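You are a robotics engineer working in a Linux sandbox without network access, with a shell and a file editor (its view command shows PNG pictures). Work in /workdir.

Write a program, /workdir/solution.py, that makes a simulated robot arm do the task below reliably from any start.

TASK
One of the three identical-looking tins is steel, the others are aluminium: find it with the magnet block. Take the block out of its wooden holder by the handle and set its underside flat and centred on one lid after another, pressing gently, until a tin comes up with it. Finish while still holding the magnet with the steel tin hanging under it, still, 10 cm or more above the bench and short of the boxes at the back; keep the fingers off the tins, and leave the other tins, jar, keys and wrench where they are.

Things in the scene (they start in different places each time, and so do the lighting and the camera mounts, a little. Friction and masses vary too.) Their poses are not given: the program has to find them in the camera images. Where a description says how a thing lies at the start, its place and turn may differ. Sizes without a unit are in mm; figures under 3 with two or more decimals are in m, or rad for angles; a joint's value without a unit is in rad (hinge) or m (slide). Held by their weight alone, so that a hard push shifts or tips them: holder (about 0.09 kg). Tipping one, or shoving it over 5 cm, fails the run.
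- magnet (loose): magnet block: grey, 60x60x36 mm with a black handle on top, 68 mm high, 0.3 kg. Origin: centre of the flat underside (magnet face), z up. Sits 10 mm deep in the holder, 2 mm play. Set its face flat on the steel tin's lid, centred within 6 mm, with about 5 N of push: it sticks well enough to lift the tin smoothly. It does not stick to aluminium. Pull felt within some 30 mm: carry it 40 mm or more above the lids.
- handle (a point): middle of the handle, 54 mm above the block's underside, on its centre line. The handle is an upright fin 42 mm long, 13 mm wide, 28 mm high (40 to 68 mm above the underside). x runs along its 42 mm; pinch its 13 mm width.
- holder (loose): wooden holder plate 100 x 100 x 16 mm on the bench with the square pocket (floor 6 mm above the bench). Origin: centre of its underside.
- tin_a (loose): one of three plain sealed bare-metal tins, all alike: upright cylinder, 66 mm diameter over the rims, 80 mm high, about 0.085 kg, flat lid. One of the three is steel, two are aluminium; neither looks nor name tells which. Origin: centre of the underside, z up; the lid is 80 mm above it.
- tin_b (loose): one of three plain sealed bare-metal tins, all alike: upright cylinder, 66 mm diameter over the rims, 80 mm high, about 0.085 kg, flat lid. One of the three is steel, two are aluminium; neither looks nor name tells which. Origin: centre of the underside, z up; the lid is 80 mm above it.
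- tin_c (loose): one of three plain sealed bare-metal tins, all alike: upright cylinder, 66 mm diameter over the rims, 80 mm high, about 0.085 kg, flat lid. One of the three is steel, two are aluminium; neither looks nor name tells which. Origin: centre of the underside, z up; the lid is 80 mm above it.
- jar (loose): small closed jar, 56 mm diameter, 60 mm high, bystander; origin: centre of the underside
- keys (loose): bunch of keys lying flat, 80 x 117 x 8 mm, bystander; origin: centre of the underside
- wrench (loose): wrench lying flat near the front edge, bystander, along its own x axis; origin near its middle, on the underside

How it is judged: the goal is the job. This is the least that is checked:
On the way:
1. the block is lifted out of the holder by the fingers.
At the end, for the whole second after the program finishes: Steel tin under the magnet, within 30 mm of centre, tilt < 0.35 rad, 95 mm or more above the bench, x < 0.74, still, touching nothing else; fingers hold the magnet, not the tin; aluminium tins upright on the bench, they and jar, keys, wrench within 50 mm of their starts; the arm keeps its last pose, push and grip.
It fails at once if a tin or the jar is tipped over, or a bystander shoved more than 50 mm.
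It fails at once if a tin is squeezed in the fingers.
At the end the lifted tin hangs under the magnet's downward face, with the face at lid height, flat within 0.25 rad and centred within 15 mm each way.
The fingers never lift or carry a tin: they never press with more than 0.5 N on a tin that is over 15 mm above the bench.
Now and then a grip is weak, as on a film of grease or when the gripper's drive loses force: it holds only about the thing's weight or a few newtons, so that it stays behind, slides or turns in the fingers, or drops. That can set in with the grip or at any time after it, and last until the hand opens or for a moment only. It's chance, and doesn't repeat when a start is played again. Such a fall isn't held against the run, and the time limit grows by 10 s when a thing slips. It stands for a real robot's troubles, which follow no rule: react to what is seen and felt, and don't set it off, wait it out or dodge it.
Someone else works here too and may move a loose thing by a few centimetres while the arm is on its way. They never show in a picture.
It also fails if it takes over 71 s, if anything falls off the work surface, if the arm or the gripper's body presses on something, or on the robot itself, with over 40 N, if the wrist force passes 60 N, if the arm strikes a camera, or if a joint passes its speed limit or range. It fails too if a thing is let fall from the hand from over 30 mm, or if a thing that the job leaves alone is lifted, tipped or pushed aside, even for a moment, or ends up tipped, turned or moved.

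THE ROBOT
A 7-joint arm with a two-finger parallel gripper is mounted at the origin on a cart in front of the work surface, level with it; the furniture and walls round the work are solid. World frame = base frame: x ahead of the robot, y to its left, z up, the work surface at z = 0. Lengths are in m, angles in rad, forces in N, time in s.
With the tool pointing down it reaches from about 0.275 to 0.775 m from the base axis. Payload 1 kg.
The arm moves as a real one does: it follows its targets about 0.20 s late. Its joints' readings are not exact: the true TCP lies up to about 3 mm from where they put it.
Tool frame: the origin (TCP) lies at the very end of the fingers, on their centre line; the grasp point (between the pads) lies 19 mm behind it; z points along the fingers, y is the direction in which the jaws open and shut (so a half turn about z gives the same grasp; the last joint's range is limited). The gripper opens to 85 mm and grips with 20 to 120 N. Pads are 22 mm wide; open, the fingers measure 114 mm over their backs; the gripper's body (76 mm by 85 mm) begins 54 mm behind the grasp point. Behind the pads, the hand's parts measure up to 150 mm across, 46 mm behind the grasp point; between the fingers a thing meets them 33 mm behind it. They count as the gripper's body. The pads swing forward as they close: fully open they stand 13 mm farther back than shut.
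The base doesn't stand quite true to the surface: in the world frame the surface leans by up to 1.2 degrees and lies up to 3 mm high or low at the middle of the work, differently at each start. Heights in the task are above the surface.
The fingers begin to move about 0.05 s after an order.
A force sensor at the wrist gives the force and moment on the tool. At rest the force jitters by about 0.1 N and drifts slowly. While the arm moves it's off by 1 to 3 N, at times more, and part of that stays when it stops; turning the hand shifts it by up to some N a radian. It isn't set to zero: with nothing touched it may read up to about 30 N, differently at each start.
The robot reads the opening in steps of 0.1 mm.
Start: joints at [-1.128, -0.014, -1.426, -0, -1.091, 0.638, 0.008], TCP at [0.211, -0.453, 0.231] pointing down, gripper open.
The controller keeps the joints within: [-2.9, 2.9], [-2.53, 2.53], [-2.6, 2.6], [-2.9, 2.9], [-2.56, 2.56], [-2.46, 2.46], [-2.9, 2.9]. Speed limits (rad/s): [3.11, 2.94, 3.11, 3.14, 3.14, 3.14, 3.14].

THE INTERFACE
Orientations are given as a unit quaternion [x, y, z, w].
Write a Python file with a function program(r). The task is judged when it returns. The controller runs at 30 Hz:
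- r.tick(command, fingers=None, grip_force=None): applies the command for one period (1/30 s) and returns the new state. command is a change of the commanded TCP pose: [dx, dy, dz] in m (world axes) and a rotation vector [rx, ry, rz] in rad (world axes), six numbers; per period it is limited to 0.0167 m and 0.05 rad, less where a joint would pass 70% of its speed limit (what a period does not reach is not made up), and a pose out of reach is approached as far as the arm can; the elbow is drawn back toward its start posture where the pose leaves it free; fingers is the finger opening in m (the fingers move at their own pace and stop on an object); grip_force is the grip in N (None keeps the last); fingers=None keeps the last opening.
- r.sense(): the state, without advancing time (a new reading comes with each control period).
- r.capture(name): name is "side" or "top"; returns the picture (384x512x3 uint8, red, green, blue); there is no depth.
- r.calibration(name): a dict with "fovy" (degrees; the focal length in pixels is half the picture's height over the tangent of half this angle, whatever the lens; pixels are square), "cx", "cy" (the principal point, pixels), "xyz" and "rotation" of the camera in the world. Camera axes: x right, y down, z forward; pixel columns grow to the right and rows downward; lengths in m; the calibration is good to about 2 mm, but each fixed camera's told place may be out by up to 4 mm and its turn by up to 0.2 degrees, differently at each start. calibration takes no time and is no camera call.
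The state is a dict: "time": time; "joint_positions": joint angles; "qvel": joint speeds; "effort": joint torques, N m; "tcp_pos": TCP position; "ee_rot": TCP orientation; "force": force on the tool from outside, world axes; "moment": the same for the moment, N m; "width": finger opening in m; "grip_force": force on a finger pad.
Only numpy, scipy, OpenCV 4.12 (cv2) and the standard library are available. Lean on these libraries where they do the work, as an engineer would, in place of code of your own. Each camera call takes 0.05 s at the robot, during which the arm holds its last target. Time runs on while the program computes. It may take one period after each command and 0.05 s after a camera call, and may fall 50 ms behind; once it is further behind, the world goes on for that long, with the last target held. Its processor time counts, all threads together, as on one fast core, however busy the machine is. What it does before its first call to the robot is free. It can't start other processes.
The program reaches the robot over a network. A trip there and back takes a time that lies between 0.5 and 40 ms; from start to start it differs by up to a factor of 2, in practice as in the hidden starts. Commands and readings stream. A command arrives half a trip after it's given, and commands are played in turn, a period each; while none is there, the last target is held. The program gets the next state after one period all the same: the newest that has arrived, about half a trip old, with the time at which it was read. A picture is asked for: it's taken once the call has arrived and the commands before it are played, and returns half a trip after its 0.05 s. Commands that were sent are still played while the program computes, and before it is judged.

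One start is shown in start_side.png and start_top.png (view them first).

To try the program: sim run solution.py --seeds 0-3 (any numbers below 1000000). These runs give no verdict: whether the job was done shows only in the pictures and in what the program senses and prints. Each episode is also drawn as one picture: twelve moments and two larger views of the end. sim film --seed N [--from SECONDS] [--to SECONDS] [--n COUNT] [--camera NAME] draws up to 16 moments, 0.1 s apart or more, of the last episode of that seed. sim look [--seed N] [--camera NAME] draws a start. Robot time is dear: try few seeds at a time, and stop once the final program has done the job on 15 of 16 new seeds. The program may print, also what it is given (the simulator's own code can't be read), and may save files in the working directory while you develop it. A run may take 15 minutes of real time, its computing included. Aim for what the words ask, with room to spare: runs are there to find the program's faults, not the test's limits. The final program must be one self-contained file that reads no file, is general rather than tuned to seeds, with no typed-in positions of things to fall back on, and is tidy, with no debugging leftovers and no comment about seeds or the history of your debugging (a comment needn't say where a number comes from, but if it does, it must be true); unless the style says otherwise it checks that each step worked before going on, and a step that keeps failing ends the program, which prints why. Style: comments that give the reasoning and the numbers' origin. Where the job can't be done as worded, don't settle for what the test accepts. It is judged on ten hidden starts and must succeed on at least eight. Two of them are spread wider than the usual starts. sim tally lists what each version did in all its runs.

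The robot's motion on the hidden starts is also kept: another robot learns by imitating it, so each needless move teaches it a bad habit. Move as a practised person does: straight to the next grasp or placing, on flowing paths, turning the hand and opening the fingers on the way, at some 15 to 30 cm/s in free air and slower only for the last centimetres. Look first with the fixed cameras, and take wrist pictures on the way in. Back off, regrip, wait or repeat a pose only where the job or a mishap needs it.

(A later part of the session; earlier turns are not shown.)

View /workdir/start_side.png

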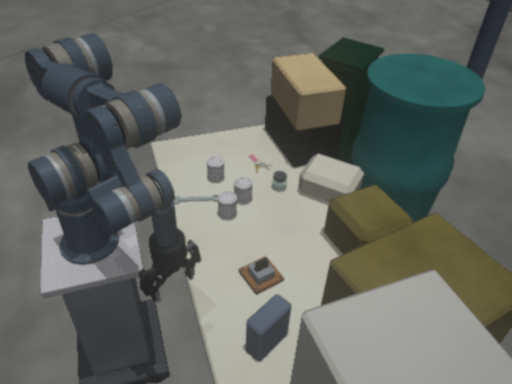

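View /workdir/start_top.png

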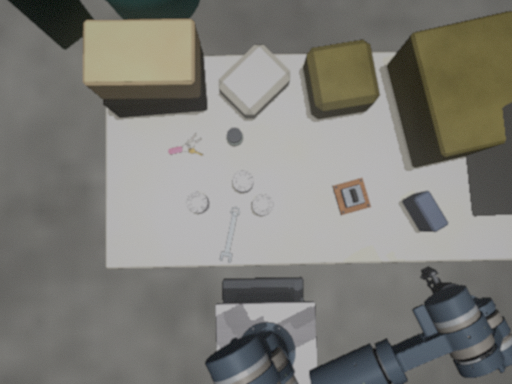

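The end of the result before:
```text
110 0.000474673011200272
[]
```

```bash
cd /workdir && cat solution.py
```

```bash
cd /workdir && sim run solution.py --seeds 300-303
```

```text
"""Find the steel tin with the magnet block and hold it up.

Both fixed cameras survey the bench before the arm moves. From then on the arm hides its
work from the top camera, so the side camera checks each target on the way in and each
result on the way out. Heights are finished by touch. Units: m, rad, N, s.
A pose is [x, y, z, yaw] of a thing's origin.
"""
from collections import deque, namedtuple

import cv2
import numpy as np
from scipy.optimize import least_squares
from scipy.spatial.transform import Rotation

RATE = 30
UP = np.array([0.0, 0.0, 1.0])
PICTURE_SHAPE = (384, 512)

# From the task description.
TIN_RADIUS, TIN_HEIGHT = 0.033, 0.080
JAR_RADIUS, JAR_HEIGHT = 0.028, 0.060
HOLDER_HEIGHT, POCKET_FLOOR, POCKET_PLAY = 0.016, 0.006, 0.002
HANDLE_MIDDLE, HANDLE_TOP = 0.054, 0.068
CENTRED = 0.006             # how near the lid's centre the block is to be set
PRESS = 5.0                 # and with what push

GRASP_HEIGHT = 0.046        # fingertips over the block's face: 6 mm above the handle's foot
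OPENING = 0.040             # 13 mm clear on each side of the handle
GRIP = 24.0                 # ample for 4 N; a harder squeeze pushes the block down (22 N at 80 N)
CARRY_GAP = 0.060           # over the lids: the 40 mm asked, and room to see under the block
SHOW_HEIGHT = 0.125         # tin over the bench at the end: the 100 mm asked, and a margin
SHOW_MAX_X = 0.68           # a tin's radius and a margin short of the 0.74 limit
CREEP = 0.004               # m/s; contact is stiff and the arm late, so 8 mm/s gives some 14 N
CREEP_FROM = 0.004          # covers the usual error in a lid's height as the cameras give it
PAD_GIVE = 0.001            # measured: on average lids are met this much earlier than seen
PULL = 0.6                  # measured while creeping: steel draws 0.7 N or more, aluminium 0.3 at most
MOVED = 0.005               # a thing at rest shifts by under 3 mm from picture to picture
SLIPPED = 0.006             # likewise the block in the fingers, by up to 5 mm as the arm moves
LOOK_AROUND = 0.07          # how far a thing may have been moved: "a few centimetres"
OVERLAP = 0.35              # s by which one stroke runs into the next
TRIES = 4


class Failure(Exception):
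    """A step keeps failing; the message says which."""


class BlockLost(Exception):
    """The handle has left the fingers."""


# ---------------------------------------------------------------- shapes

def box(length, width, z0, z1):
    return np.array([[x * length / 2, y * width / 2, z]
                     for x in (-1, 1) for y in (-1, 1) for z in (z0, z1)])


def cylinder(radius, z0, z1):
    a = np.linspace(0, 2 * np.pi, 24, endpoint=False)
    return np.array([[radius * np.cos(t), radius * np.sin(t), z] for t in a for z in (z0, z1)])


def posed(points, pose):
    c, s = np.cos(pose[3]), np.sin(pose[3])
    return points @ np.array([[c, s, 0], [-s, c, 0], [0, 0, 1]]) + pose[:3]


def flat_distance(a, b):
    return float(np.hypot(a[0] - b[0], a[1] - b[1]))


def middle_of(model, pose):
    return pose[:3] + UP * model.solid[:, 2].mean()


TIN_SOLID = cylinder(TIN_RADIUS - 0.0012, 0.0005, TIN_HEIGHT - 0.0005)
LID_SOLID = cylinder(TIN_RADIUS, TIN_HEIGHT, TIN_HEIGHT)
JAR_SOLID = cylinder(JAR_RADIUS, 0, JAR_HEIGHT)
BLOCK_SOLID = box(0.060, 0.060, 0, 0.036)
HANDLE_SOLID = box(0.042, 0.013, 0.036, HANDLE_TOP)

# What the cameras look for: a convex solid, its material, the solids that cover part of it, and
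# the share of the rest that may fail to look like metal (the dark block loses its hue in glare).
# Outlines measure 1 to 1.5 mm inside the stated sizes, so these solids are that much smaller.
Model = namedtuple("Model", "solid material covers patchy")
TIN = Model(TIN_SOLID, "metal", [], 0.15)
TIN_WALL = Model(TIN_SOLID, "metal", [LID_SOLID], 0.15)         # for when lids burn out to white
HANGING_TIN = Model(TIN_SOLID - UP * TIN_HEIGHT, "metal", [BLOCK_SOLID], 0.15)
BLOCK = Model(box(0.057, 0.057, 0.0015, 0.0345), "metal", [HANDLE_SOLID], 0.35)
# The holder's outline is much the clearer, so it stands for the block seated in it.
HOLDER = Model(box(0.098, 0.098, 0, HOLDER_HEIGHT) - UP * POCKET_FLOOR, "wood",
               [BLOCK_SOLID, HANDLE_SOLID], 1.0)

# Fingers and gripper body about the TCP, generously: only used to mask them in pictures.
HAND_SOLIDS = [box(0.030, 0.070, 0, 0.06), box(0.09, 0.15, 0.05, 0.30)]
# Where things are looked for: within the arm's reach and short of the boxes at the back.
WORK_AREA = box(0.44, 1.04, 0, TIN_HEIGHT) + [0.52, 0, 0]


# ---------------------------------------------------------------- vision

# Freedoms of a fit, scaled so that one unit moves an outline by about half a pixel.
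SLIDE = np.array([[0.002, 0, 0, 0], [0, 0.002, 0, 0]])
SLIDE_AND_TURN = np.vstack([SLIDE, [0, 0, 0, 0.05]])
MIN_OUTLINE = 12            # pixels of outline, of 60 to 90, below which a fit means nothing
NOTHING_HIDDEN = np.zeros(PICTURE_SHAPE, bool)


class Camera:
    """A pinhole camera; straight edges show no distortion worth correcting."""

    def __init__(self, calibration):
        self.eye = np.array(calibration["xyz"], float)
        self.axes = Rotation.from_quat(calibration["rotation"]).as_matrix()
        self.focal = PICTURE_SHAPE[0] / 2 / np.tan(np.radians(calibration["fovy"]) / 2)
        self.centre = np.array([calibration["cx"], calibration["cy"]])
        self.work = self.mask([WORK_AREA])
        self.metal_hue = 0.028              # under the palest tin's, until these tins' own is known

    def corrected(self, error):
        """Place and axes after a shift error[:3] and a turn error[3:]."""
        return self.eye + error[:3], cv2.Rodrigues(error[3:])[0] @ self.axes

    def project(self, points, mount=None):
        eye, axes = mount or (self.eye, self.axes)
        p = (points - eye) @ axes
        return p[..., :2] / p[..., 2:] * self.focal + self.centre

    def point(self, pixel, z):
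        """Where the ray through a pixel is at height z."""
        ray = self.axes @ np.append((pixel - self.centre) / self.focal, 1)
        return self.eye + ray * (z - self.eye[2]) / ray[2]

    def mask(self, solids, grow=0):
        """Silhouette of convex solids, grown (or shrunk) by some pixels."""
        mask = np.zeros(PICTURE_SHAPE, np.uint8)
        for solid in solids:
            corners = np.round(self.project(solid) * 16).astype(np.int32)
            cv2.fillConvexPoly(mask, cv2.convexHull(corners), 1, shift=4)
        if grow:
            change = cv2.dilate if grow > 0 else cv2.erode
            mask = change(mask, np.ones((3, 3), np.uint8), iterations=abs(grow))
        return mask > 0


class Picture:
    """One picture as brightness and hue, both relative to the bench.

    The lids are as bright as the cream bench, but bluer. Hue, the ratio of blue to red and
    green, tells them apart, and shadows hardly show in it. As measured it is 0 for the bench,
    0.04 to 0.13 for a tin from the side, more for the block, and -0.2 to -0.45 for the holder.
    """
    PROBE = np.arange(-2.5, 2.6, 0.5)       # pixels across an outline, from inside to outside
    BLUR = 0.45                             # pixels, the scale of an edge's S-shaped profile
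    WOOD_HUE = -0.18                        # with redness counted in; shadows stay above it

    def __init__(self, camera, rgb):
        self.camera = camera
        red, green, blue = cv2.split(rgb.astype(np.float32))
        light = (red + green) / 2 + 1
        ratio = (blue + 1) / light
        lights, ratios = light[camera.work][::7], ratio[camera.work][::7]
        bench = np.percentile(lights, 70)
        self.light = light / bench
        self.hue = ratio - np.median(ratios[np.abs(lights / bench - 1) < 0.1])
        # Wood is redder than the bench as well; counting that in keeps it apart under glare.
        red_over_green = (red - green) / light
        redness = red_over_green - np.median(red_over_green[camera.work][::7])
        self.hues = {"metal": self.hue, "wood": self.hue - redness}
        self.classify()

    def classify(self):
        self.shows = {material: self.is_made_of(material, cv2.GaussianBlur(hue, (3, 3), 0.7))
                      for material, hue in self.hues.items()}

    def is_made_of(self, material, hue):
        return hue > self.camera.metal_hue if material == "metal" else hue < self.WOOD_HUE

    def gaps(self, region):
        """How many pixels of a region show something other than metal."""
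        return int((~self.shows["metal"][region]).sum())

    def edges(self, model, pose, hidden):
        """Find the model's outline close to where the pose puts it.

        Returns the model's points, the pixels where they were found, and the outward
        normals. Stretches that are hidden, or that lie against the same material, drop out.
        """
        corners = self.camera.project(posed(model.solid, pose))
        ring = cv2.convexHull(corners.astype(np.float32), returnPoints=False)[:, 0]
        ring = np.append(ring, ring[0])
        sides = np.diff(corners[ring], axis=0)
        lengths = np.linalg.norm(sides, axis=1)
        along = np.append(0, np.cumsum(lengths))
        spots = np.arange(0.5, along[-1], 1.0)
        points = np.column_stack([np.interp(spots, along, c) for c in model.solid[ring].T])
        side = np.searchsorted(along, spots) - 1
        normals = sides[side][:, ::-1] * [1, -1] / lengths[side, None]
        pixels = self.camera.project(posed(points, pose))

        probes = (pixels[:, None] + self.PROBE[:, None] * normals[:, None]).astype(np.float32)
        hue, light, covered = (cv2.remap(image, probes, None, cv2.INTER_LINEAR) for image in
                               (self.hues[model.material], self.light, hidden.view(np.uint8)))
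        inner, outer = hue[:, :2].mean(1), hue[:, -2:].mean(1)
        good = (self.is_made_of(model.material, inner) & ~self.is_made_of(model.material, outer)
                & (np.abs(inner - outer) > self.camera.metal_hue)
                & ~covered.any(1) & (light.min(1) > 0.1))           # black has no steady hue
        # The area under the profile is the distance from the probe's start to the edge.
        share = (hue[good] - outer[good, None]) / (inner - outer)[good, None]
        offset = 0.5 * share.clip(-0.2, 1.2).sum(1) - 2.75
        # A blurred pixel takes its hue from the brighter side, which displaces the edge.
        offset += self.BLUR * np.log(light[good, -3:].mean(1) / light[good, :3].mean(1))
        return points[good], pixels[good] + offset[:, None] * normals[good], normals[good]

    def body(self, model, pose, grow=0):
        """The pixels that should show the model's own material."""
        return (self.camera.mask([posed(model.solid, pose)], grow)
                & ~self.camera.mask([posed(cover, pose) for cover in model.covers], -grow))

    def misfit(self, edges, pose):
        points, pixels, normals = edges
        return ((self.camera.project(posed(points, pose)) - pixels) * normals).sum(1)

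    def support(self, model, pose, hidden=NOTHING_HIDDEN):
        """The normals of the stretches of outline that the picture bears out."""
        edges = self.edges(model, pose, hidden)
        return edges[2][np.abs(self.misfit(edges, pose)) < 0.8]

    def fit(self, model, pose, freedoms, hidden):
        """Refine a pose along the given freedoms; None if the model isn't there."""
        for _ in range(4):
            edges = self.edges(model, pose, hidden)
            if len(edges[0]) < MIN_OUTLINE:
                return None
            # The weak pull toward no change holds whatever the visible edges leave open.
            step = least_squares(
                lambda s: np.append(self.misfit(edges, pose + s @ freedoms), 0.1 * s),
                np.zeros(len(freedoms)), loss="soft_l1", f_scale=0.4, ftol=1e-2).x
            pose = pose + step @ freedoms
            if np.abs(step).max() < 0.4:
                break
        if (np.abs(self.misfit(edges, pose)) < 0.8).sum() < MIN_OUTLINE:
            return None
        body = self.body(model, pose, -1) & ~hidden
        return pose if self.gaps(body) <= model.patchy * body.sum() else None

    def search(self, model, pose, reach, hidden, turns):
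        """The pose, to a pixel, whose silhouette fits best within reach at the same height."""
        middle = middle_of(model, pose)
        pixel = self.camera.project(middle)
        slack = int(reach * self.camera.focal / np.linalg.norm(middle - self.camera.eye)) + 1
        size = 57                           # pixels, enough for the holder in either camera

        def patch(image, margin):
            return cv2.getRectSubPix(image, (size + 2 * margin,) * 2, tuple(np.round(pixel)),
                                     patchType=cv2.CV_32F)

        visible = 1 - patch(hidden.view(np.uint8), slack)
        same = patch(self.shows[model.material].view(np.uint8), slack) * visible
        # Whatever may stand in front looks like metal, so only the rest refutes a place.
        bare = (visible - same) * (1 - patch(self.shows["metal"].view(np.uint8), slack))
        shifts = np.mgrid[-slack:slack + 1, -slack:slack + 1]
        options = []
        for turn in turns:
            turned = pose + [0, 0, 0, turn]
            inside = patch(self.body(model, turned).view(np.uint8), 0)
            whole = patch(self.camera.mask([posed(s, turned) for s in [model.solid] + model.covers])
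                          .view(np.uint8), 0)
            rim = cv2.dilate(whole, np.ones((5, 5))) - whole
            # A tie goes to the place where the thing was last seen.
            score = (cv2.matchTemplate(same - 3 * bare, inside, cv2.TM_CCORR)
                     + cv2.matchTemplate(bare, rim, cv2.TM_CCORR)
                     - 0.5 * np.hypot(*shifts) - 10 * abs(turn))
            _, best, _, at = cv2.minMaxLoc(score)
            options.append((best, turn, at))
        _, turn, at = max(options)
        place = self.camera.point(pixel + at - slack, middle[2])
        return np.array([place[0], place[1], pose[2], pose[3] + turn])

    def locate(self, model, pose, reach, hidden=NOTHING_HIDDEN, turns=(0.0,)):
        """Search, then fit; None if the model isn't within reach of the pose."""
        freedoms = SLIDE_AND_TURN if len(turns) > 1 else SLIDE
        return self.fit(model, self.search(model, pose, reach, hidden, turns), freedoms, hidden)

    def handle_shade(self, block):
        """Brightness where this pose puts the handle, over that of the block's top."""
        handle = self.camera.mask([posed(HANDLE_SOLID, block)])
        around = self.camera.mask([posed(BLOCK_SOLID[1::2], block)]) & ~handle
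        return self.light[handle].mean() / self.light[around].mean()

    def rims(self, image, faint, radius, height):
        """From above: for each pixel, the share of a circle round it across which `image` falls.

        Slopes well over `faint` a pixel all count alike, so no one strong edge makes a circle.
        """
        size = radius * self.camera.focal / (self.camera.eye[2] - height)
< truncated lines 298-734 >
...m.pose()[2] - arm.target[2] + 0.002, 0.016))
                return False
            if np.linalg.norm((arm.pose() - goal)[:3]) < 0.004:
                return True                 # the rest is made up while the fingers shut
        return False

    def pinch(self):
        """Close on the handle and note how the block lies in the hand; False if it is missed."""
        arm, scene = self.arm, self.scene
        if not arm.squeeze():
            return False
        # The pads centre the block across the handle, so see where it has ended up. Cameras
        # and arm then share one error at block and lid, which cancels in the placing.
        picture, tcp, hand = self.look()
        across = np.array([-np.sin(tcp[3]), np.cos(tcp[3]), 0, 0])
        shift = 0.0
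        if self.tin_under_block() is None:  # on a lid too little of its outline shows
            seen = picture.fit(scene.block_model, scene.block, 0.002 * across[None], scene.hidden(hand))
            if seen is not None:
                shift = (seen - scene.block) @ across
        else:
            shift = (tcp + self.in_hand - scene.block) @ across
        if scene.block_model is HOLDER:     # the holder only follows once the play is used up
            shift *= 1 + POCKET_PLAY / (abs(shift) + POCKET_PLAY)
        scene.block = np.append((scene.block + shift * across)[:3], tcp[3])
        self.in_hand = scene.block - tcp - [0, 0, PAD_GIVE, 0]
        self.keep_track(picture, hand, but=self.tin_under_block())
        return True

    def pick_up(self, lost):
        """Get the handle into the fingers; `lost` if the block has first to be found again."""
        for _ in range(TRIES):
            if lost and self.block_stayed_behind():
                self.arm.stroke(xy=self.scene.block[:2], yaw=self.grasp_yaw())
                self.arm.run(0.1)
                self.arm.stroke(z=self.scene.block[2] + GRASP_HEIGHT, at_least=0.9)
            else:
                if lost:
                    self.stand_back_and_look()
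                self.swing_over_handle()
            if self.settle_round_handle() and self.pinch():
                return
            print("No firm hold of the handle; looking again.")
            lost = True
        raise Failure("could not get hold of the handle")

    def block_stayed_behind(self):
        """Open the hand, clear the handle and see whether the block rests right below."""
        arm, scene = self.arm, self.scene
        arm.halt()
        arm.release()
        index = self.nearest_tin(arm.target)
        if flat_distance(scene.tins[index], arm.target) < 0.02:
            self.note_block_on(index, arm.target)
        if flat_distance(scene.block, arm.target) > 0.02:
            return False
        arm.stroke(z=max(arm.target[2], scene.block[2] + HANDLE_TOP + 0.045))
        arm.finish()
        arm.run(0.2)
        seen = self.see_block()
        if seen is None or flat_distance(seen, scene.block) > 0.012:
            return False
        scene.block = seen
        return True

    def stand_back_and_look(self):
        """Take the arm out of the top camera's view, and find where the block has fallen."""
        arm = self.arm
        arm.stroke(z=arm.home[2])
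        arm.finish(early=OVERLAP)
        arm.stroke(xy=arm.home[:2], yaw=arm.home[3])
        arm.finish()
        if not any(self.scene.find_fallen_block() for _ in range(TRIES)):
            raise Failure("the block is not to be seen standing upright within reach")

    def regrip(self):
        """Take a fresh, full grip while the block rests on a lid."""
        print("The grip is slipping; taking a fresh one.")
        self.arm.release()
        self.arm.run(0.2)
        self.arm.stroke(z=self.scene.block[2] + GRASP_HEIGHT)
        if not (self.settle_round_handle() and self.pinch()):
            raise BlockLost

    # ---- trying a tin

    def check_grip(self, picture, tcp, hidden, model):
        """See whether the block has slid down in the fingers, and allow for it."""
        expected = tcp + self.in_hand
        across = np.cross(picture.camera.axes[:, 2], UP)
        freedoms = 0.002 * np.array([[*across / np.linalg.norm(across), 0], [*UP, 0]])
        for sag in (0.0, 0.008, 0.016):     # a fit reaches 8 mm; the pads cover 22 mm of handle
            seen = picture.fit(model, expected - [0, 0, sag, 0], freedoms, hidden)
            if seen is None:
                continue
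            # Only the lower edge tells the height, and only with the sides that belong to it.
            normals = picture.support(model, seen, hidden)
            if (normals[:, 1] > 0.5).sum() >= 3 and (np.abs(normals[:, 0]) > 0.8).sum() >= 6:
                if expected[2] - seen[2] > SLIPPED:
                    self.in_hand[2] -= expected[2] - seen[2]
                    self.arm.slipping = True
                return

    def see_tin(self, index, picture, solids):
        """A standing tin's pose, looked for within a few centimetres of the last known."""
        scene, tin = self.scene, self.scene.tins[index]
        hidden = scene.hidden(solids + scene.clutter(but=index))
        seen = picture.locate(scene.tin_model, tin, LOOK_AROUND, hidden)
        if seen is None or len(picture.support(TIN, seen, hidden)) < 2 * MIN_OUTLINE:
            return None
        seen[2] = scene.bench(seen)
        return seen

    def keep_track(self, picture, solids, but=None):
        """Note any tin that has plainly left its place, so as to head straight for the new one."""
        scene = self.scene
        for index, tin in enumerate(scene.tins):
            place = picture.body(TIN, tin, -1) & ~scene.white_lids()
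            if index != but and picture.gaps(place) > TIN.patchy * place.sum():
                seen = self.see_tin(index, picture, solids)
                if seen is not None:
                    scene.tins[index] = seen

    def carry_to(self, index):
        """Carry the block over a tin and start down, checking tin and grip on the way in."""
        arm, scene = self.arm, self.scene
        for _ in range(TRIES):
            tin = scene.tins[index]
            arm.stroke(xy=tin[:2] - self.in_hand[:2])
            arm.finish(early=OVERLAP)
            arm.stroke(z=self.lid_level(index) + CREEP_FROM, at_least=0.95)
            arm.run(OVERLAP)
            picture, tcp, hand = self.look()
            self.check_grip(picture, tcp, scene.hidden(hand + scene.clutter()), BLOCK)
            seen = self.see_tin(index, picture, hand + [posed(BLOCK_SOLID, tcp + self.in_hand)])
            if seen is None or flat_distance(seen, tin) < MOVED:
                if arm.slipping:            # the face hangs lower than planned, and may go on sinking
                    arm.halt()
                    arm.stroke(z=self.lid_level(index) + 2 * CREEP_FROM, at_least=0.8)
                return
            print("The tin has been moved; following it.")
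            scene.tins[index] = seen
            arm.halt()
            arm.stroke(z=self.carry_level())
        raise Failure("the tin is never where it was last seen")

    def press(self, index):
        """Finish the descent by touch and press; False if no lid is met."""
        arm = self.arm
        floor = self.lid_level(index) - (0.025 if arm.slipping else 0.010)
        arm.finish(early=0.15)
        weights = []
        while True:
            arm.tick(-CREEP / RATE)
            free = arm.recent_force_up()
            weights.append(-free)
            if arm.forces_up[-1] - free > 2.2:      # the block's 3 N come off at the first touch
                break
            if arm.target[2] < floor:
                return False
        # The first 0.4 s of readings still hold the braking from the descent.
        if len(weights) > 20 and weights[-1] - weights[12] > PULL:
            self.pulled = index
        arm.halt()
        touched = arm.pose()
        arm.tick(0.0005)                    # takes back most of what the arm has yet to follow
        for _ in range(2 * TRIES):
            arm.run(0.23)
            push = arm.forces_up[-1] - free
            if push > 0.75 * PRESS:
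                break
            arm.tick(-0.00015)              # about 2 N more
        else:
            arm.slipping = True             # the push doesn't build up: the pads slide down the handle
        early = touched[2] - self.lid_level(index)
        if early > SLIPPED:
            arm.slipping = True
        self.in_hand[2] -= early            # most of that error will be the same at the next lid
        self.note_block_on(index, touched)
        return True

    def try_tin(self, index):
        """Press the block on the middle of a lid and lift it; True if the tin comes up."""
        arm, scene = self.arm, self.scene
        for _ in range(TRIES):
            self.carry_to(index)
            if self.press(index):
                picture, _, hand = self.look()
                seen = self.see_tin(index, picture, hand + [posed(BLOCK_SOLID, scene.block)])
                # Only a plain miss counts: this half-hidden outline is itself good to 2 mm or so.
                centred = seen is None or flat_distance(seen, scene.block) < CENTRED + 0.002
                if centred:
                    self.presses[index] += 1
                else:
                    scene.tins[index] = seen
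                self.keep_track(picture, hand, but=index)
                if arm.slipping:
                    self.regrip()
                if self.comes_up(index):
                    return True
                if centred:
                    return False
            else:
                arm.stroke(z=self.carry_level())
                arm.finish(early=OVERLAP)
            print("The block did not land on the middle of the lid; trying again.")
        raise Failure("could not set the block on the middle of a lid")

    def hangs(self, index):
        """Whether a tin hangs from the raised block; None if the picture can't tell."""
        scene = self.scene
        picture, tcp, _ = self.look()
        camera, tin = picture.camera, scene.tins[index]
        raised = posed(TIN_SOLID, tin + np.append((tcp + self.in_hand - scene.block)[:3], 0))
        standing = picture.body(TIN, tin, -1) & ~scene.white_lids()
        hanging = camera.mask([raised], -1) & ~scene.white_lids(but=index)
        # Bench showing through a silhouette refutes it. A tin's is some 300 pixels.
        gone, empty = picture.gaps(standing), picture.gaps(hanging)
        foot = standing & ~camera.mask([raised] + scene.clutter(but=index), 1)
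        # The gap under the block may be filled by what stands behind; the foot then tells.
        footed = foot.sum() > 25 and picture.gaps(foot) < 0.3 * foot.sum() and index != self.pulled
        if empty > gone + 20 or empty > 0.45 * hanging.sum():
            return False
        if gone <= empty + 20:
            return False if footed else None
        if footed:
            return None
        self.check_grip(picture, tcp, scene.hidden(scene.clutter(but=index)), HANGING_TIN)
        return True

    def raise_high(self, index):
        arm = self.arm
        x, y, z, _ = arm.goal()
        level = self.lid_level(index) + SHOW_HEIGHT
        if level - z > 0.002:
            arm.stroke(xy=(min(x, SHOW_MAX_X), y), z=level)
        arm.finish()

    def comes_up(self, index):
        """Lift the block off a lid and see whether the tin follows."""
        verdict = None
        if index != self.pulled:            # most likely aluminium: go no higher than the next carry
            self.arm.stroke(z=self.carry_level(), at_least=0.75)
            self.arm.finish(early=0.1)
            verdict = self.hangs(index)
        if verdict is None:
            self.raise_high(index)
            verdict = self.hangs(index)
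        if verdict is None and index != self.pulled:
            raise Failure("can neither see nor feel whether the tin has come up")
        return verdict is not False

    def hold_up(self, index):
        """Raise the steel tin and hold it still; False if it has come off the magnet."""
        arm, scene = self.arm, self.scene
        for _ in range(TRIES):
            if not arm.slipping:
                self.raise_high(index)
                arm.run(0.5)                # the arm comes to rest; a creeping grip would show
                if self.hangs(index) is False:
                    return False
            if not arm.slipping:
                return True
            # Stand the tin down again before the handle slides out altogether.
            arm.halt()
            arm.stroke(xy=(scene.block - self.in_hand)[:2], z=self.lid_level(index) + 2 * CREEP_FROM)
            if not self.press(index):
                raise Failure("could not stand the tin down for a fresh grip")
            self.regrip()
            if not self.comes_up(index):
                return False
        raise Failure("the grip keeps slipping")

    def next_tin(self):
        """The steel tin once known, else the nearest of those tried least."""
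        if self.steel is not None:
            return self.steel
        return min(range(3), key=lambda index: (
            self.presses[index], flat_distance(self.scene.tins[index], self.arm.target)))

    def find_steel(self):
        """With the block just gripped, try the tins in turn until one is held up."""
        index = self.tin_under_block()
        if index is None:
            # Straight up out of the pocket, curving over only once level with the lids.
            self.arm.run(0.62 * self.arm.stroke(z=self.carry_level(), at_least=1.2))
        came_up = index is not None and self.comes_up(index)
        while True:
            if came_up:
                self.steel = index
                if self.hold_up(index):
                    return
                print("The tin has come off the magnet; fetching it.")
            index = self.next_tin()
            if self.presses[index] >= 2:
                raise Failure("no tin stays on the magnet after two tries")
            came_up = self.try_tin(index)

    def run(self):
        if not any(self.scene.survey() for _ in range(TRIES)):
            raise Failure("the cameras do not show three tins and the block in its holder")
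        for attempt in range(TRIES):
            try:
                self.pick_up(lost=attempt > 0)
                self.find_steel()
                break
            except BlockLost:
                print("The block has slipped out of the fingers; fetching it.")
        else:
            raise Failure("the block keeps slipping out of the fingers")
        if flat_distance(self.scene.block, self.scene.tins[self.steel]) > 0.015:
            raise Failure("the steel tin is up, but has stuck more than 15 mm off centre")


def program(r):
    try:
        Job(r).run()
        print("The steel tin hangs under the magnet.")
    except Failure as reason:
        print(f"Stopped: {reason}.")
```

```text
seed 300: ran (11.74 s, 0.09 s of it while the program computed)
  peaks (forces smoothed over 0.04 s; joint_speed as a share of its limit): {'wrist_N': 5.18, 'joint_speed': 0.22}
  printed:
    The steel tin hangs under the magnet.
seed 301: ran (20.87 s, 0.06 s of it while the program computed)
  peaks (forces smoothed over 0.04 s; joint_speed as a share of its limit): {'wrist_N': 8.78, 'joint_speed': 0.31}; upsets: ['tin_a was moved 23 mm at 6.2 s']
  printed:
    The tin has been moved; following it.
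    The steel tin hangs under the magnet.
seed 302: ran (15.27 s, 0.14 s of it while the program computed)
  peaks (forces smoothed over 0.04 s; joint_speed as a share of its limit): {'wrist_N': 7.29, 'joint_speed': 0.19}
  printed:
    The steel tin hangs under the magnet.
seed 303: ran (15.73 s, 0.12 s of it while the program computed)
  peaks (forces smoothed over 0.04 s; joint_speed as a share of its limit): {'wrist_N': 8.86, 'joint_speed': 0.21}
  printed:
    The steel tin hangs under the magnet.
seed 300 drawn, picture: /workdir/pics/film_114_300.png
seed 301 drawn, picture: /workdir/pics/film_114_301.png
seed 302 drawn, picture: /workdir/pics/film_114_302.png
seed 303 drawn, picture: /workdir/pics/film_114_303.png
4 run
```

View /workdir/pics/film_114_300.png

View /workdir/pics/film_114_301.png

```bash
cd /workdir && sed -n 296,740p solution.py
```

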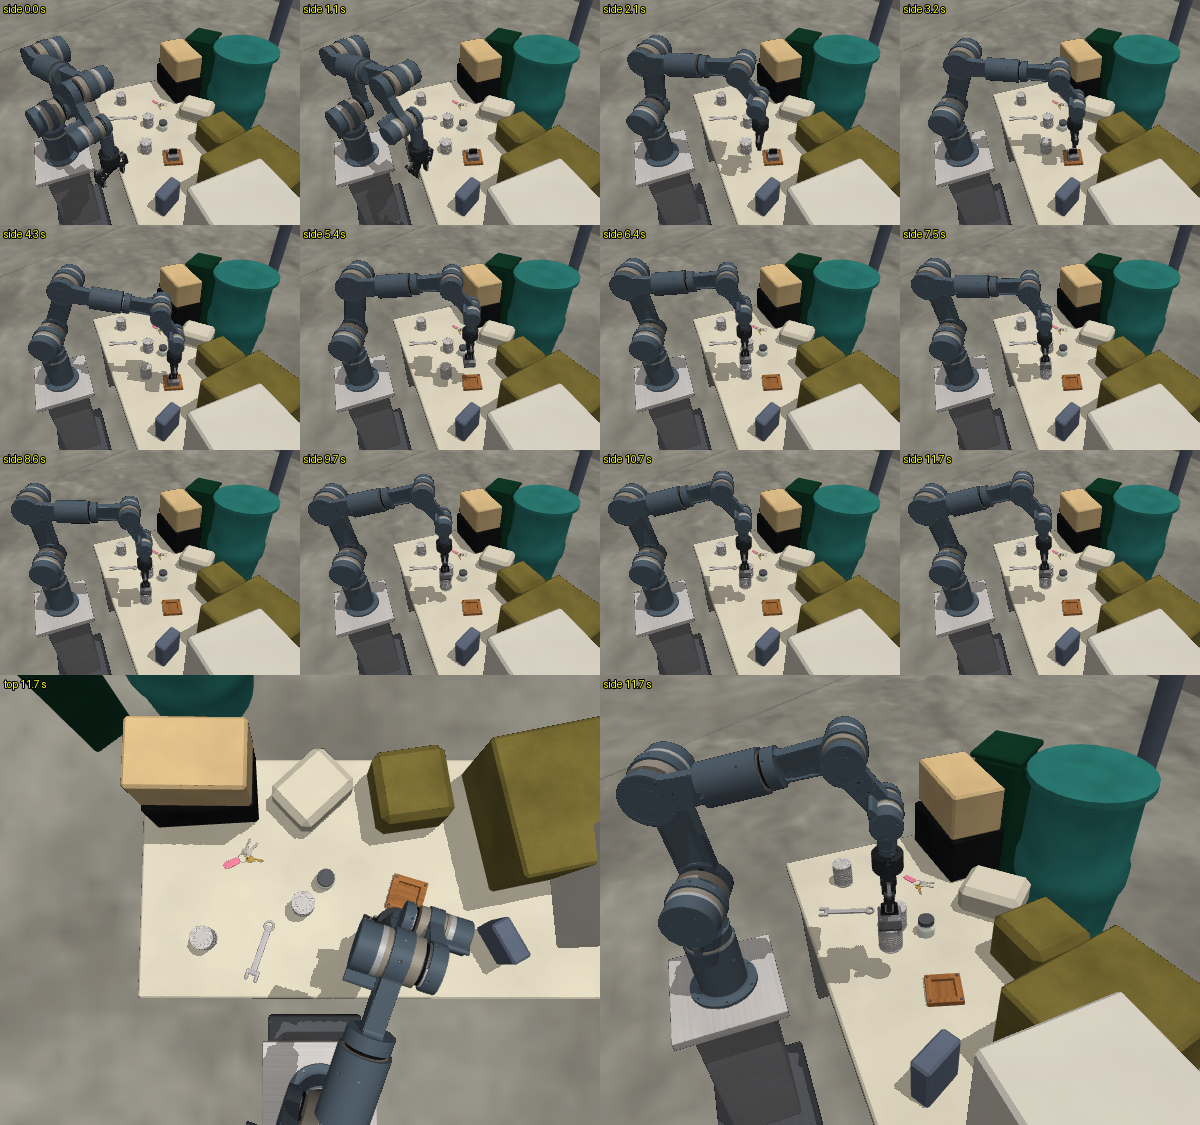

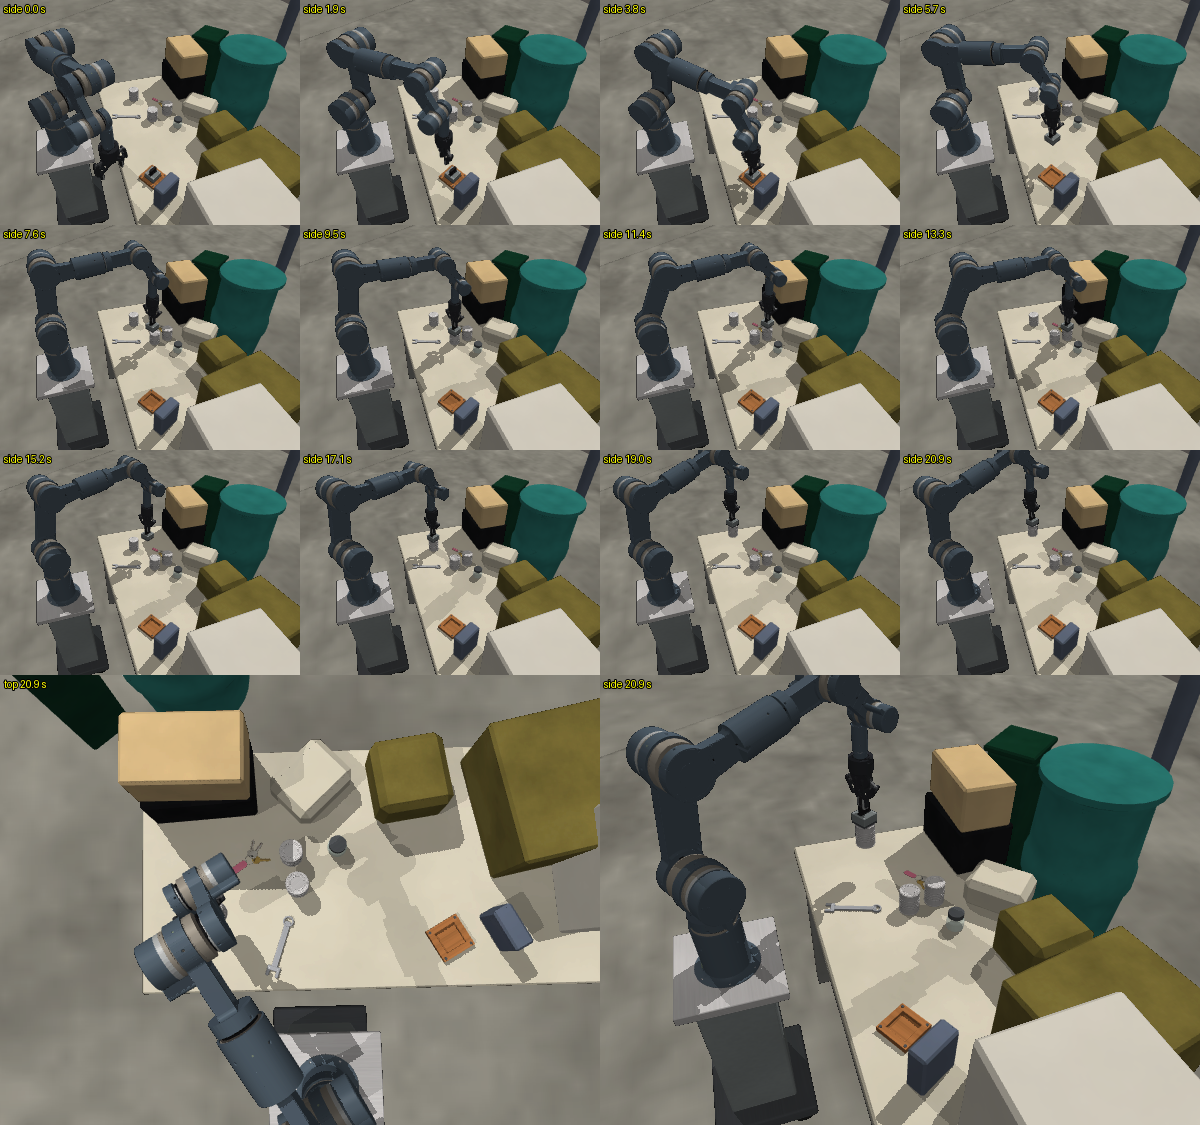

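```text
        """
        size = radius * self.camera.focal / (self.camera.eye[2] - height)
        y, x = np.mgrid[-14:15, -14:15]
        ring = np.exp(-(np.hypot(x, y) - size) ** 2)
        ring /= ring.sum() * size
        dx, dy = (cv2.Sobel(image, cv2.CV_32F, i, 1 - i, scale=1 / (8 * faint)) for i in (1, 0))
        slope = np.sqrt(dx * dx + dy * dy + 1)
        return -cv2.filter2D(dx / slope, -1, ring * x) - cv2.filter2D(dy / slope, -1, ring * y)

    def speckles(self):
        """From above: for each pixel, how much a lid's ring of dark specks stands out round it."""
        light = cv2.GaussianBlur(self.light, (3, 3), 0.6)
        specks = cv2.morphologyEx(light, cv2.MORPH_BLACKHAT, np.ones((7, 7)))
        size = TIN_RADIUS * self.camera.focal / (self.camera.eye[2] - TIN_HEIGHT)
        radius = np.hypot(*np.mgrid[-18:19, -18:19]) / size
        ring, plain = (radius > 0.5) & (radius < 1), (radius < 0.3) | (np.abs(radius - 1.5) < 0.15)
        return cv2.filter2D(np.minimum(specks / 0.04, 1), -1, ring / ring.sum() - plain / plain.sum())

    def handles(self):
        """From above: pixel and yaw of the few most handle-like dark bars."""
        left, top, width, height = cv2.boundingRect(self.camera.work.view(np.uint8))
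        window = np.s_[max(top - 12, 0):top + height + 12, max(left - 12, 0):left + width + 12]
        shade = np.log(self.light[window] + 0.1)
        scale = (self.camera.eye[2] - HANDLE_TOP) / self.camera.focal
        offsets = np.stack(np.mgrid[-11:12, -11:12][::-1], -1) * scale @ self.camera.axes[:2, :2].T
        yaws = np.arange(12) * np.pi / 12
        scores = []
        for yaw in yaws:
            along, across = (offsets @ axis for axis in ([np.cos(yaw), np.sin(yaw)],
                                                         [-np.sin(yaw), np.cos(yaw)]))
            strips = [(np.abs(along) < 0.020) & (np.abs(across - aside) < 0.006)
                      for aside in (0, -0.020, 0.020)]
            bar, *flanks = (cv2.filter2D(shade, -1, strip / strip.sum()) for strip in strips)
            scores.append(np.minimum(*flanks) - bar)        # darker than both flanks: not an edge
        best, turn = np.zeros((2, *PICTURE_SHAPE), np.float32)
        best[window], turn[window] = np.max(scores, 0), yaws[np.argmax(scores, 0)]
        return [(pixel, float(turn[round(pixel[1]), round(pixel[0])]))
                for _, pixel in peaks(best * self.camera.work, 8)]


def peaks(score, count):
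    """Value and sub-pixel place of the highest peaks, about a tin's width apart or more."""
    left, found = score.copy(), []
    for _ in range(count):
        _, value, _, (u, v) = cv2.minMaxLoc(left)
        if value <= 0:
            break
        near = cv2.getRectSubPix(score, (3, 3), (u, v))
        shift = [(a - c) / (2 * min(a - 2 * b + c, -1e-9)) for a, b, c in (near[1], near[:, 1])]
        found.append((value, np.array([u, v]) + np.clip(shift, -0.5, 0.5)))
        cv2.circle(left, (u, v), 19, 0, -1)
    return found


class Scene:
    """Where the block, the tins and the jar are, and the cameras that see them."""

    def __init__(self, robot):
        self.robot = robot
        self.cameras = {name: Camera(robot.calibration(name)) for name in ("top", "side")}
        self.plane = np.zeros(3)            # bench: height at mid-reach, slopes along x and y
        self.tins, self.jar = [], None
        self.tin_model = TIN
        self.backdrop = NOTHING_HIDDEN
        self.block, self.block_model = None, HOLDER

    def picture(self, name):
        return Picture(self.cameras[name], self.robot.capture(name))

    def bench(self, at, plane=None):
        return float((self.plane if plane is None else plane) @ [1, at[0] - 0.5, at[1]])

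    def standing(self, camera, pixel, height, yaw=0.0):
        """Pose on the bench of a thing whose point at this height shows at this pixel."""
        z = self.bench(camera.point(pixel, height))
        return np.append(camera.point(pixel, z + height)[:2], [z, yaw])

    def clutter(self, but=None):
        """The solids of the jar and of the tins, leaving one tin out."""
        tins = [posed(TIN_SOLID, tin) for i, tin in enumerate(self.tins) if i != but]
        return tins + [posed(JAR_SOLID, self.jar)]

    def white_lids(self, but=None):
        """The part of a side picture where a standing tin's lid may pass for bench."""
        return self.cameras["side"].mask([posed(cover, tin) for i, tin in enumerate(self.tins)
                                          for cover in self.tin_model.covers if i != but], 1)

    def hidden(self, solids):
        """The part of a side picture that says nothing: these solids and the backdrop."""
        return self.cameras["side"].mask(solids) | self.backdrop

    def find_holder(self, top):
        """The seated block's pose: from above, a ring of wood with a block-sized hole."""
        contours, links = cv2.findContours(top.shows["wood"].view(np.uint8), cv2.RETR_CCOMP,
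                                           cv2.CHAIN_APPROX_NONE)
        for contour, link in zip(contours, links[0] if contours else []):
            u, v = contour[:, 0].mean(0).astype(int)
            # The block covers about 400 pixels.
            if link[3] < 0 or not top.camera.work[v, u] or not 200 < cv2.contourArea(contour) < 700:
                continue
            rim = np.array([top.camera.point(pixel, 0.03)[:2] for pixel in contour[:, 0]], np.float32)
            middle, _, angle = cv2.minAreaRect(rim)
            pose = np.array([*middle, self.bench(middle) + POCKET_FLOOR, np.radians(angle)])
            pose = top.locate(HOLDER, pose, 0.01, turns=(-0.1, 0.0, 0.1))
            if pose is not None and len(top.support(HOLDER, pose)) > 60:    # half of its outline
                # The square leaves a quarter turn open; the black handle settles it.
                return min((pose, pose - [0, 0, 0, np.pi / 2]), key=top.handle_shade)
        return None

    def find_jar(self, top):
        """The jar is known by its dark lid, a little narrower than its body."""
        lids = top.rims(-top.light, 0.04, 0.9 * JAR_RADIUS, JAR_HEIGHT)
        lids *= top.camera.work & ~top.camera.mask([posed(HOLDER.solid, self.block)])
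        return self.standing(top.camera, peaks(lids, 1)[0][1], JAR_HEIGHT)

    def find_tins(self, top, side):
        """Up to three tins: round lids from above that are tin-shaped metal from the side.

        In strong light the top camera sees bench and lids alike as white, and only specks and
        part of each rim are left; the side camera still has the tins' walls to go by.
        """
        walls = cv2.GaussianBlur(side.hue, (3, 3), 0.7)
        walls *= walls < 0.2                                        # the arm is bluer still
        walls = cv2.erode(walls, cv2.getStructuringElement(cv2.MORPH_ELLIPSE, (11, 9)))
        walls = cv2.dilate(walls, np.ones((7, 7)))                  # the cameras' disagreement
        corners = WORK_AREA[::2]
        warp = cv2.getPerspectiveTransform(                         # from a wall to its own lid
            side.camera.project(corners + UP * TIN_HEIGHT / 3).astype(np.float32),
            top.camera.project(corners + UP * TIN_HEIGHT).astype(np.float32))
        walled = cv2.warpPerspective(walls, warp, PICTURE_SHAPE[::-1]) > 0.015
        free = top.camera.work & ~top.camera.mask([posed(BLOCK_SOLID, self.block),
                                                   posed(JAR_SOLID, self.jar)], 6)
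        rims = (top.rims(top.hue, 0.012, TIN_RADIUS, TIN_HEIGHT)
                + 0.7 * top.rims(top.light, 0.04, TIN_RADIUS, TIN_HEIGHT))
        # Corners and shadows score up to about 0.5, so a better rim needs no wall to vouch for
        # it: that tin may stand behind the parked arm.
        plain = rims > 0.62
        options = []
        for likeness, (u, v) in peaks((rims + top.speckles()) * ((walled | plain) & free), 10):
            # The specks lean toward the dark wall, so the rim alone fixes the place.
            u, v = round(u), round(v)
            pixel = np.array([u, v]) - 2 + peaks(rims[v - 2:v + 3, u - 2:u + 3] + 2, 1)[0][1]
            tin = self.standing(top.camera, pixel, TIN_HEIGHT)
            seen = side.locate(TIN_WALL, tin, 0.012)
            # Along the side camera's line of sight the two views can differ by some 2 cm.
            agreed = seen is not None and flat_distance(seen, tin) < 0.028
            merit = likeness * len(side.support(TIN, seen)) if agreed else 0
            # Measured merits: tins 27 and more, anything else 15 at most.
            if merit > 18 or plain[v, u]:
                options.append((merit, tin))
        return [tin for _, tin in sorted(options, key=lambda option: -option[0])[:3]]

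    def learn_tins_hue(self, side):
        """Set what counts as metal from the side by how the tins look in this light."""
        camera = side.camera
        wall = np.median([np.median(side.hue[side.body(TIN_WALL, tin, -2)]) for tin in self.tins])
        lid = min(np.median(side.hue[camera.mask([posed(LID_SOLID, tin)], -1)]) for tin in self.tins)
        # Well under half the tins' hue, which the arm's shadow and glare on the lens will weaken,
        # but over the mottling of an overexposed bench.
        camera.metal_hue = max(0.3 * wall, 0.022)
        side.classify()
        self.tin_model = TIN if lid > 1.6 * camera.metal_hue else TIN_WALL

    def sight_tin_from_above(self, top, tin):
        """A point of the tin and its support: by the whole outline if that shows in hue."""
        hue = np.median(top.hue[top.body(TIN, tin, -2)])
        if hue > 0.03:
            top.camera.metal_hue = hue / 2
            top.classify()
            seen = top.locate(TIN, tin, 0.01)
            if seen is not None:
                return middle_of(TIN, seen), top.support(TIN, seen)
        # A part of a rim is less sure: weigh it as 16 pixels of outline.
        return tin[:3] + UP * TIN_HEIGHT, np.tile(np.eye(2), (8, 1))

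    def survey(self):
        """Find everything while the arm is out of view; False if something is missing."""
        top, side = self.picture("top"), self.picture("side")
        self.block = self.find_holder(top)
        if self.block is None:
            return False
        self.jar = self.find_jar(top)
        self.tins = self.find_tins(top, side)
        if len(self.tins) < 3:
            return False
        self.learn_tins_hue(side)

        # A sighting: camera, thing, a point of the thing as that camera places it, and the
        # directions in the picture in which it is pinned down, one for each pixel of outline.
        sightings = [(0, 0, self.block[:3], top.support(HOLDER, self.block))]
        sightings += [(0, 1 + i, *self.sight_tin_from_above(top, tin)) for i, tin in enumerate(self.tins)]
        for index, (model, pose) in enumerate(zip([HOLDER] + [self.tin_model] * 3,
                                                  [self.block] + self.tins)):
            seen = side.locate(model, pose, 0.012)
            if seen is not None and len(side.support(model, seen)) >= 2 * MIN_OUTLINE:
                sightings.append((1, index, middle_of(model, seen), side.support(model, seen)))
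        self.reconcile(sightings)

        # Floor, boxes and wrench pass for metal too: outlines against them are not to be trusted.
        things = self.clutter() + [posed(solid, self.block) for solid in HOLDER.covers]
        metal = side.is_made_of("metal", cv2.blur(side.hue, (5, 5))) & ~side.camera.mask(things, 3)
        # Closing it across a tin's width takes in the floor that a tin now hides.
        self.backdrop = cv2.morphologyEx(metal.view(np.uint8), cv2.MORPH_CLOSE, np.ones((1, 31))) > 0
        return True

    def reconcile(self, sightings):
        """Bundle adjustment of the things' places, the bench plane and both camera mounts.

        As told, the cameras disagree by up to a centimetre. Sharing that out by the stated
        tolerances gives the height of each thing, and lets the side camera carry on alone.
        """
        poses = [self.block] + self.tins
        cameras = [self.cameras["top"], self.cameras["side"]]
        # Standard deviations: about half of the task's bounds for the mounts and the bench.
        mount = [0.002] * 3 + [np.radians(0.1)] * 3
        spread = np.array(mount * 2 + [0.0017, 0.012, 0.012] + [0.05, 0.05] * len(poses))

        def unpack(x):
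            x = x * spread
            mounts = [cameras[0].corrected(x[:6]), cameras[1].corrected(x[6:12])]
            shifted = [pose + [dx, dy, self.bench(pose, x[12:15]), 0]
                       for pose, (dx, dy) in zip(poses, x[15:].reshape(-1, 2))]
            return mounts, x[12:15], shifted

        def residuals(x):
            mounts, _, shifted = unpack(x)
            rows = [x]
            for number, index, point, normals in sightings:
                camera = cameras[number]
                moved = np.append(shifted[index][:2], point[2] + shifted[index][2] - poses[index][2])
                rows.append(normals @ (camera.project(moved, mounts[number]) - camera.project(point)))
            return np.concatenate(rows)

        x = least_squares(residuals, np.zeros(len(spread)), method="lm", ftol=1e-3).x
        mounts, self.plane, (self.block, *self.tins) = unpack(x)
        for camera, (eye, axes) in zip(cameras, mounts):
            camera.eye, camera.axes = eye, axes

    def find_fallen_block(self):
        """With the arm out of view, find the block standing upright wherever it landed."""
        top, side = self.picture("top"), self.picture("side")
        seated = self.find_holder(top)
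        if seated is not None:
            self.block_model, self.block = HOLDER, seated
            return True
        options = []
        for pixel, yaw in top.handles():
            # From above its height is unknown: take the one that the side camera bears out.
            for height in (0.0, HOLDER_HEIGHT, JAR_HEIGHT, TIN_HEIGHT):
                guess = self.standing(top.camera, pixel, height + HANDLE_MIDDLE, yaw)
                guess[2] += height
                pose = side.fit(BLOCK, guess, SLIDE_AND_TURN, NOTHING_HIDDEN)
                if (pose is not None and flat_distance(pose, guess) < 0.008
                        and top.handle_shade(guess) < 0.9):
                    options.append((len(side.support(BLOCK, pose)), pose))
        if options:
            self.block_model, self.block = BLOCK, max(options, key=lambda option: option[0])[1]
        return bool(options)


# ---------------------------------------------------------------- motion

class Arm:
    """Moves as a sum of minimum-jerk strokes; overlapping them rounds the corners."""

    def __init__(self, robot):
        self.robot = robot
        self.state = robot.sense()
        self.target = self.pose()           # the commanded TCP pose
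        self.home = self.target.copy()
        self.strokes = []                   # each [displacement, periods, periods done]
        self.fingers = None
        self.holding = self.slipping = False
        self.forces_up = deque([self.state["force"][2]] * 9, maxlen=9)

    def pose(self):
        axes = Rotation.from_quat(self.state["ee_rot"]).as_matrix()
        return np.append(self.state["tcp_pos"], np.arctan2(axes[1, 0], axes[0, 0]))

    @staticmethod
    def progress(t):
        return t ** 3 * (10 - 15 * t + 6 * t * t)

    def goal(self):
        """Where the strokes under way will leave the target."""
        return self.target + sum(d * (1 - self.progress(k / n)) for d, n, k in self.strokes)

    def stroke(self, xy=None, z=None, yaw=None, at_least=0.0):
        """Start a stroke to the given coordinates; returns its duration."""
        now = self.goal()
        to = now.copy()
        for part, value in ((slice(0, 2), xy), (2, z), (3, yaw)):
            if value is not None:
                to[part] = value
        move = to - now
        # The peak is 1.875 times the mean speed: this keeps it near 0.3 m/s and 1.4 rad/s.
        duration = max(0.35 + np.linalg.norm(move[:3]) / 0.18, abs(move[3]) / 0.75, at_least)
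        self.strokes.append([move, int(np.ceil(duration * RATE)), 0])
        return duration

    def tick(self, rise=0.0):
        step = np.array([0, 0, rise, 0.0])
        for stroke in self.strokes:
            move, periods, done = stroke
            step += move * (self.progress((done + 1) / periods) - self.progress(done / periods))
            stroke[2] += 1
        self.strokes = [stroke for stroke in self.strokes if stroke[2] < stroke[1]]
        self.target += step
        self.state = self.robot.tick([*step[:3], 0, 0, step[3]], self.fingers, GRIP)
        self.forces_up.append(self.state["force"][2])
        if self.holding and self.state["width"] < 0.006:    # half the handle's width
            raise BlockLost
        if self.holding and self.state["grip_force"] < 0.5 * GRIP:
            self.slipping = True

    def run(self, seconds):
        for _ in range(round(seconds * RATE)):
            self.tick()

    def finish(self, early=0.0):
        """Play the strokes until `early` seconds before the last one ends."""
        while any(n - k > early * RATE for _, n, k in self.strokes):
            self.tick()

    def halt(self):
        self.strokes = []

    def recent_force_up(self):
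        """The upward force a moment ago: the sensor's zero wanders, so pushes count from here."""
        return float(np.median(list(self.forces_up)[:6]))

    def release(self):
        self.holding, self.slipping, self.fingers = False, False, OPENING

    def squeeze(self):
        """Shut the fingers until they stop; True if they have a firm hold of the handle."""
        self.fingers = 0.0
        for _ in range(RATE // 2):          # they shut at 0.15 m/s
            self.tick()
            if self.state["grip_force"] > 0.7 * GRIP:
                break
        self.holding = 0.008 < self.state["width"] < 0.016 and self.state["grip_force"] > 0.7 * GRIP
        return self.holding


# ---------------------------------------------------------------- the job

class Job:
    def __init__(self, robot):
        self.robot = robot
        self.scene = Scene(robot)
        self.arm = Arm(robot)
        self.in_hand = np.zeros(4)          # block pose less TCP pose; the hand never turns with it
        self.presses = [0, 0, 0]            # how often each tin has been tried
        self.pulled = None                  # the tin whose pull has been felt
        self.steel = None                   # the tin that has been seen to come up

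    def look(self):
        """A side picture, the TCP pose when it was taken, and the hand's solids."""
        arm = self.arm
        before, then = arm.pose(), arm.state["time"]
        picture = self.scene.picture("side")
        arm.state = self.robot.sense()
        # The picture dates from the start of the call's 0.05 s.
        share = 1 - 0.05 / max(arm.state["time"] - then, 0.05)
        tcp = np.append(before[:3] + share * (arm.pose() - before)[:3], arm.target[3])
        return picture, tcp, [posed(solid, tcp) for solid in HAND_SOLIDS]

    def lid_level(self, index):
        """TCP height at which the block's face should meet a lid."""
        return self.scene.tins[index][2] + TIN_HEIGHT - self.in_hand[2]

    def carry_level(self):
        return max(map(self.lid_level, range(3))) + CARRY_GAP

    def nearest_tin(self, place):
        return min(range(3), key=lambda index: flat_distance(self.scene.tins[index], place))

    def tin_under_block(self):
        scene = self.scene
        raised = scene.block[2] - scene.bench(scene.block) > (JAR_HEIGHT + TIN_HEIGHT) / 2
        return self.nearest_tin(scene.block) if raised else None

    def note_block_on(self, index, tcp):
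        self.scene.block, self.scene.block_model = tcp + self.in_hand, BLOCK
        self.scene.block[2:] = self.scene.tins[index][2] + TIN_HEIGHT, self.arm.target[3]

    # ---- picking the block up

    def grasp_yaw(self):
        """Of the grasps a half turn apart, the nearest that the last joint can keep everywhere."""
        bearings = np.array([np.arctan2(p[1], p[0]) for p in self.scene.tins + [self.scene.block]])
        options = self.scene.block[3] + np.pi * np.arange(-3, 4)
        # That joint stands at about yaw less bearing; 2.3 is well inside its 2.9 each way.
        return min(options, key=lambda yaw: (max(np.abs(yaw - bearings).max(), 2.3),
                                             abs(yaw - self.arm.target[3])))

    def see_block(self):
        """The resting block's pose, looked for within a few centimetres of the last known."""
        scene = self.scene
        picture, _, hand = self.look()
        hidden = scene.hidden(hand + scene.clutter(but=self.tin_under_block()))
        pose = picture.locate(scene.block_model, scene.block, LOOK_AROUND, hidden, np.arange(-3, 4) * 0.2)
        if pose is None or picture.shows["wood"][picture.body(BLOCK, pose)].mean() > 0.5:
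            return None                     # not there, or only an empty holder
        return pose

    def swing_over_handle(self):
        """Swing in over the handle and start down, checking on the way that it is still there."""
        arm, scene = self.arm, self.scene
        arm.release()
        for _ in range(TRIES):
            block = scene.block
            # Clear of the handle and of the lids until the hand is over the block.
            hover = max(block[2] + HANDLE_TOP, scene.bench(block) + TIN_HEIGHT) + 0.045
            duration = arm.stroke(xy=block[:2], yaw=self.grasp_yaw())
            arm.run(0.25 * duration)
            arm.stroke(z=hover, at_least=0.75 * duration)
            arm.finish(early=OVERLAP)
            arm.stroke(z=block[2] + GRASP_HEIGHT, at_least=1.0)
            arm.run(OVERLAP)
            seen = self.see_block()
            # Unseen, it is still best sought where it was; the fingers will tell.
            if seen is None or (flat_distance(seen, block) < MOVED and abs(seen[3] - block[3]) < 0.1):
                return
            print("The block has been moved; following it.")
            scene.block = seen
            arm.halt()
        raise Failure("the block is never where it was last seen")

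    def settle_round_handle(self):
        """Finish the descent; False if the fingers land on something or the arm falls short."""
        arm = self.arm
        free, goal = arm.recent_force_up(), arm.goal()
        for _ in range(2 * RATE):
            arm.tick()
            if arm.forces_up[-1] - free > 8:    # well over the 3 N that motion alone causes
                arm.halt()
                arm.tick(min(arm.pose()[2] - arm.target[2] + 0.002, 0.016))
                return False
            if np.linalg.norm((arm.pose() - goal)[:3]) < 0.004:
                return True                 # the rest is made up while the fingers shut
        return False

    def pinch(self):
```

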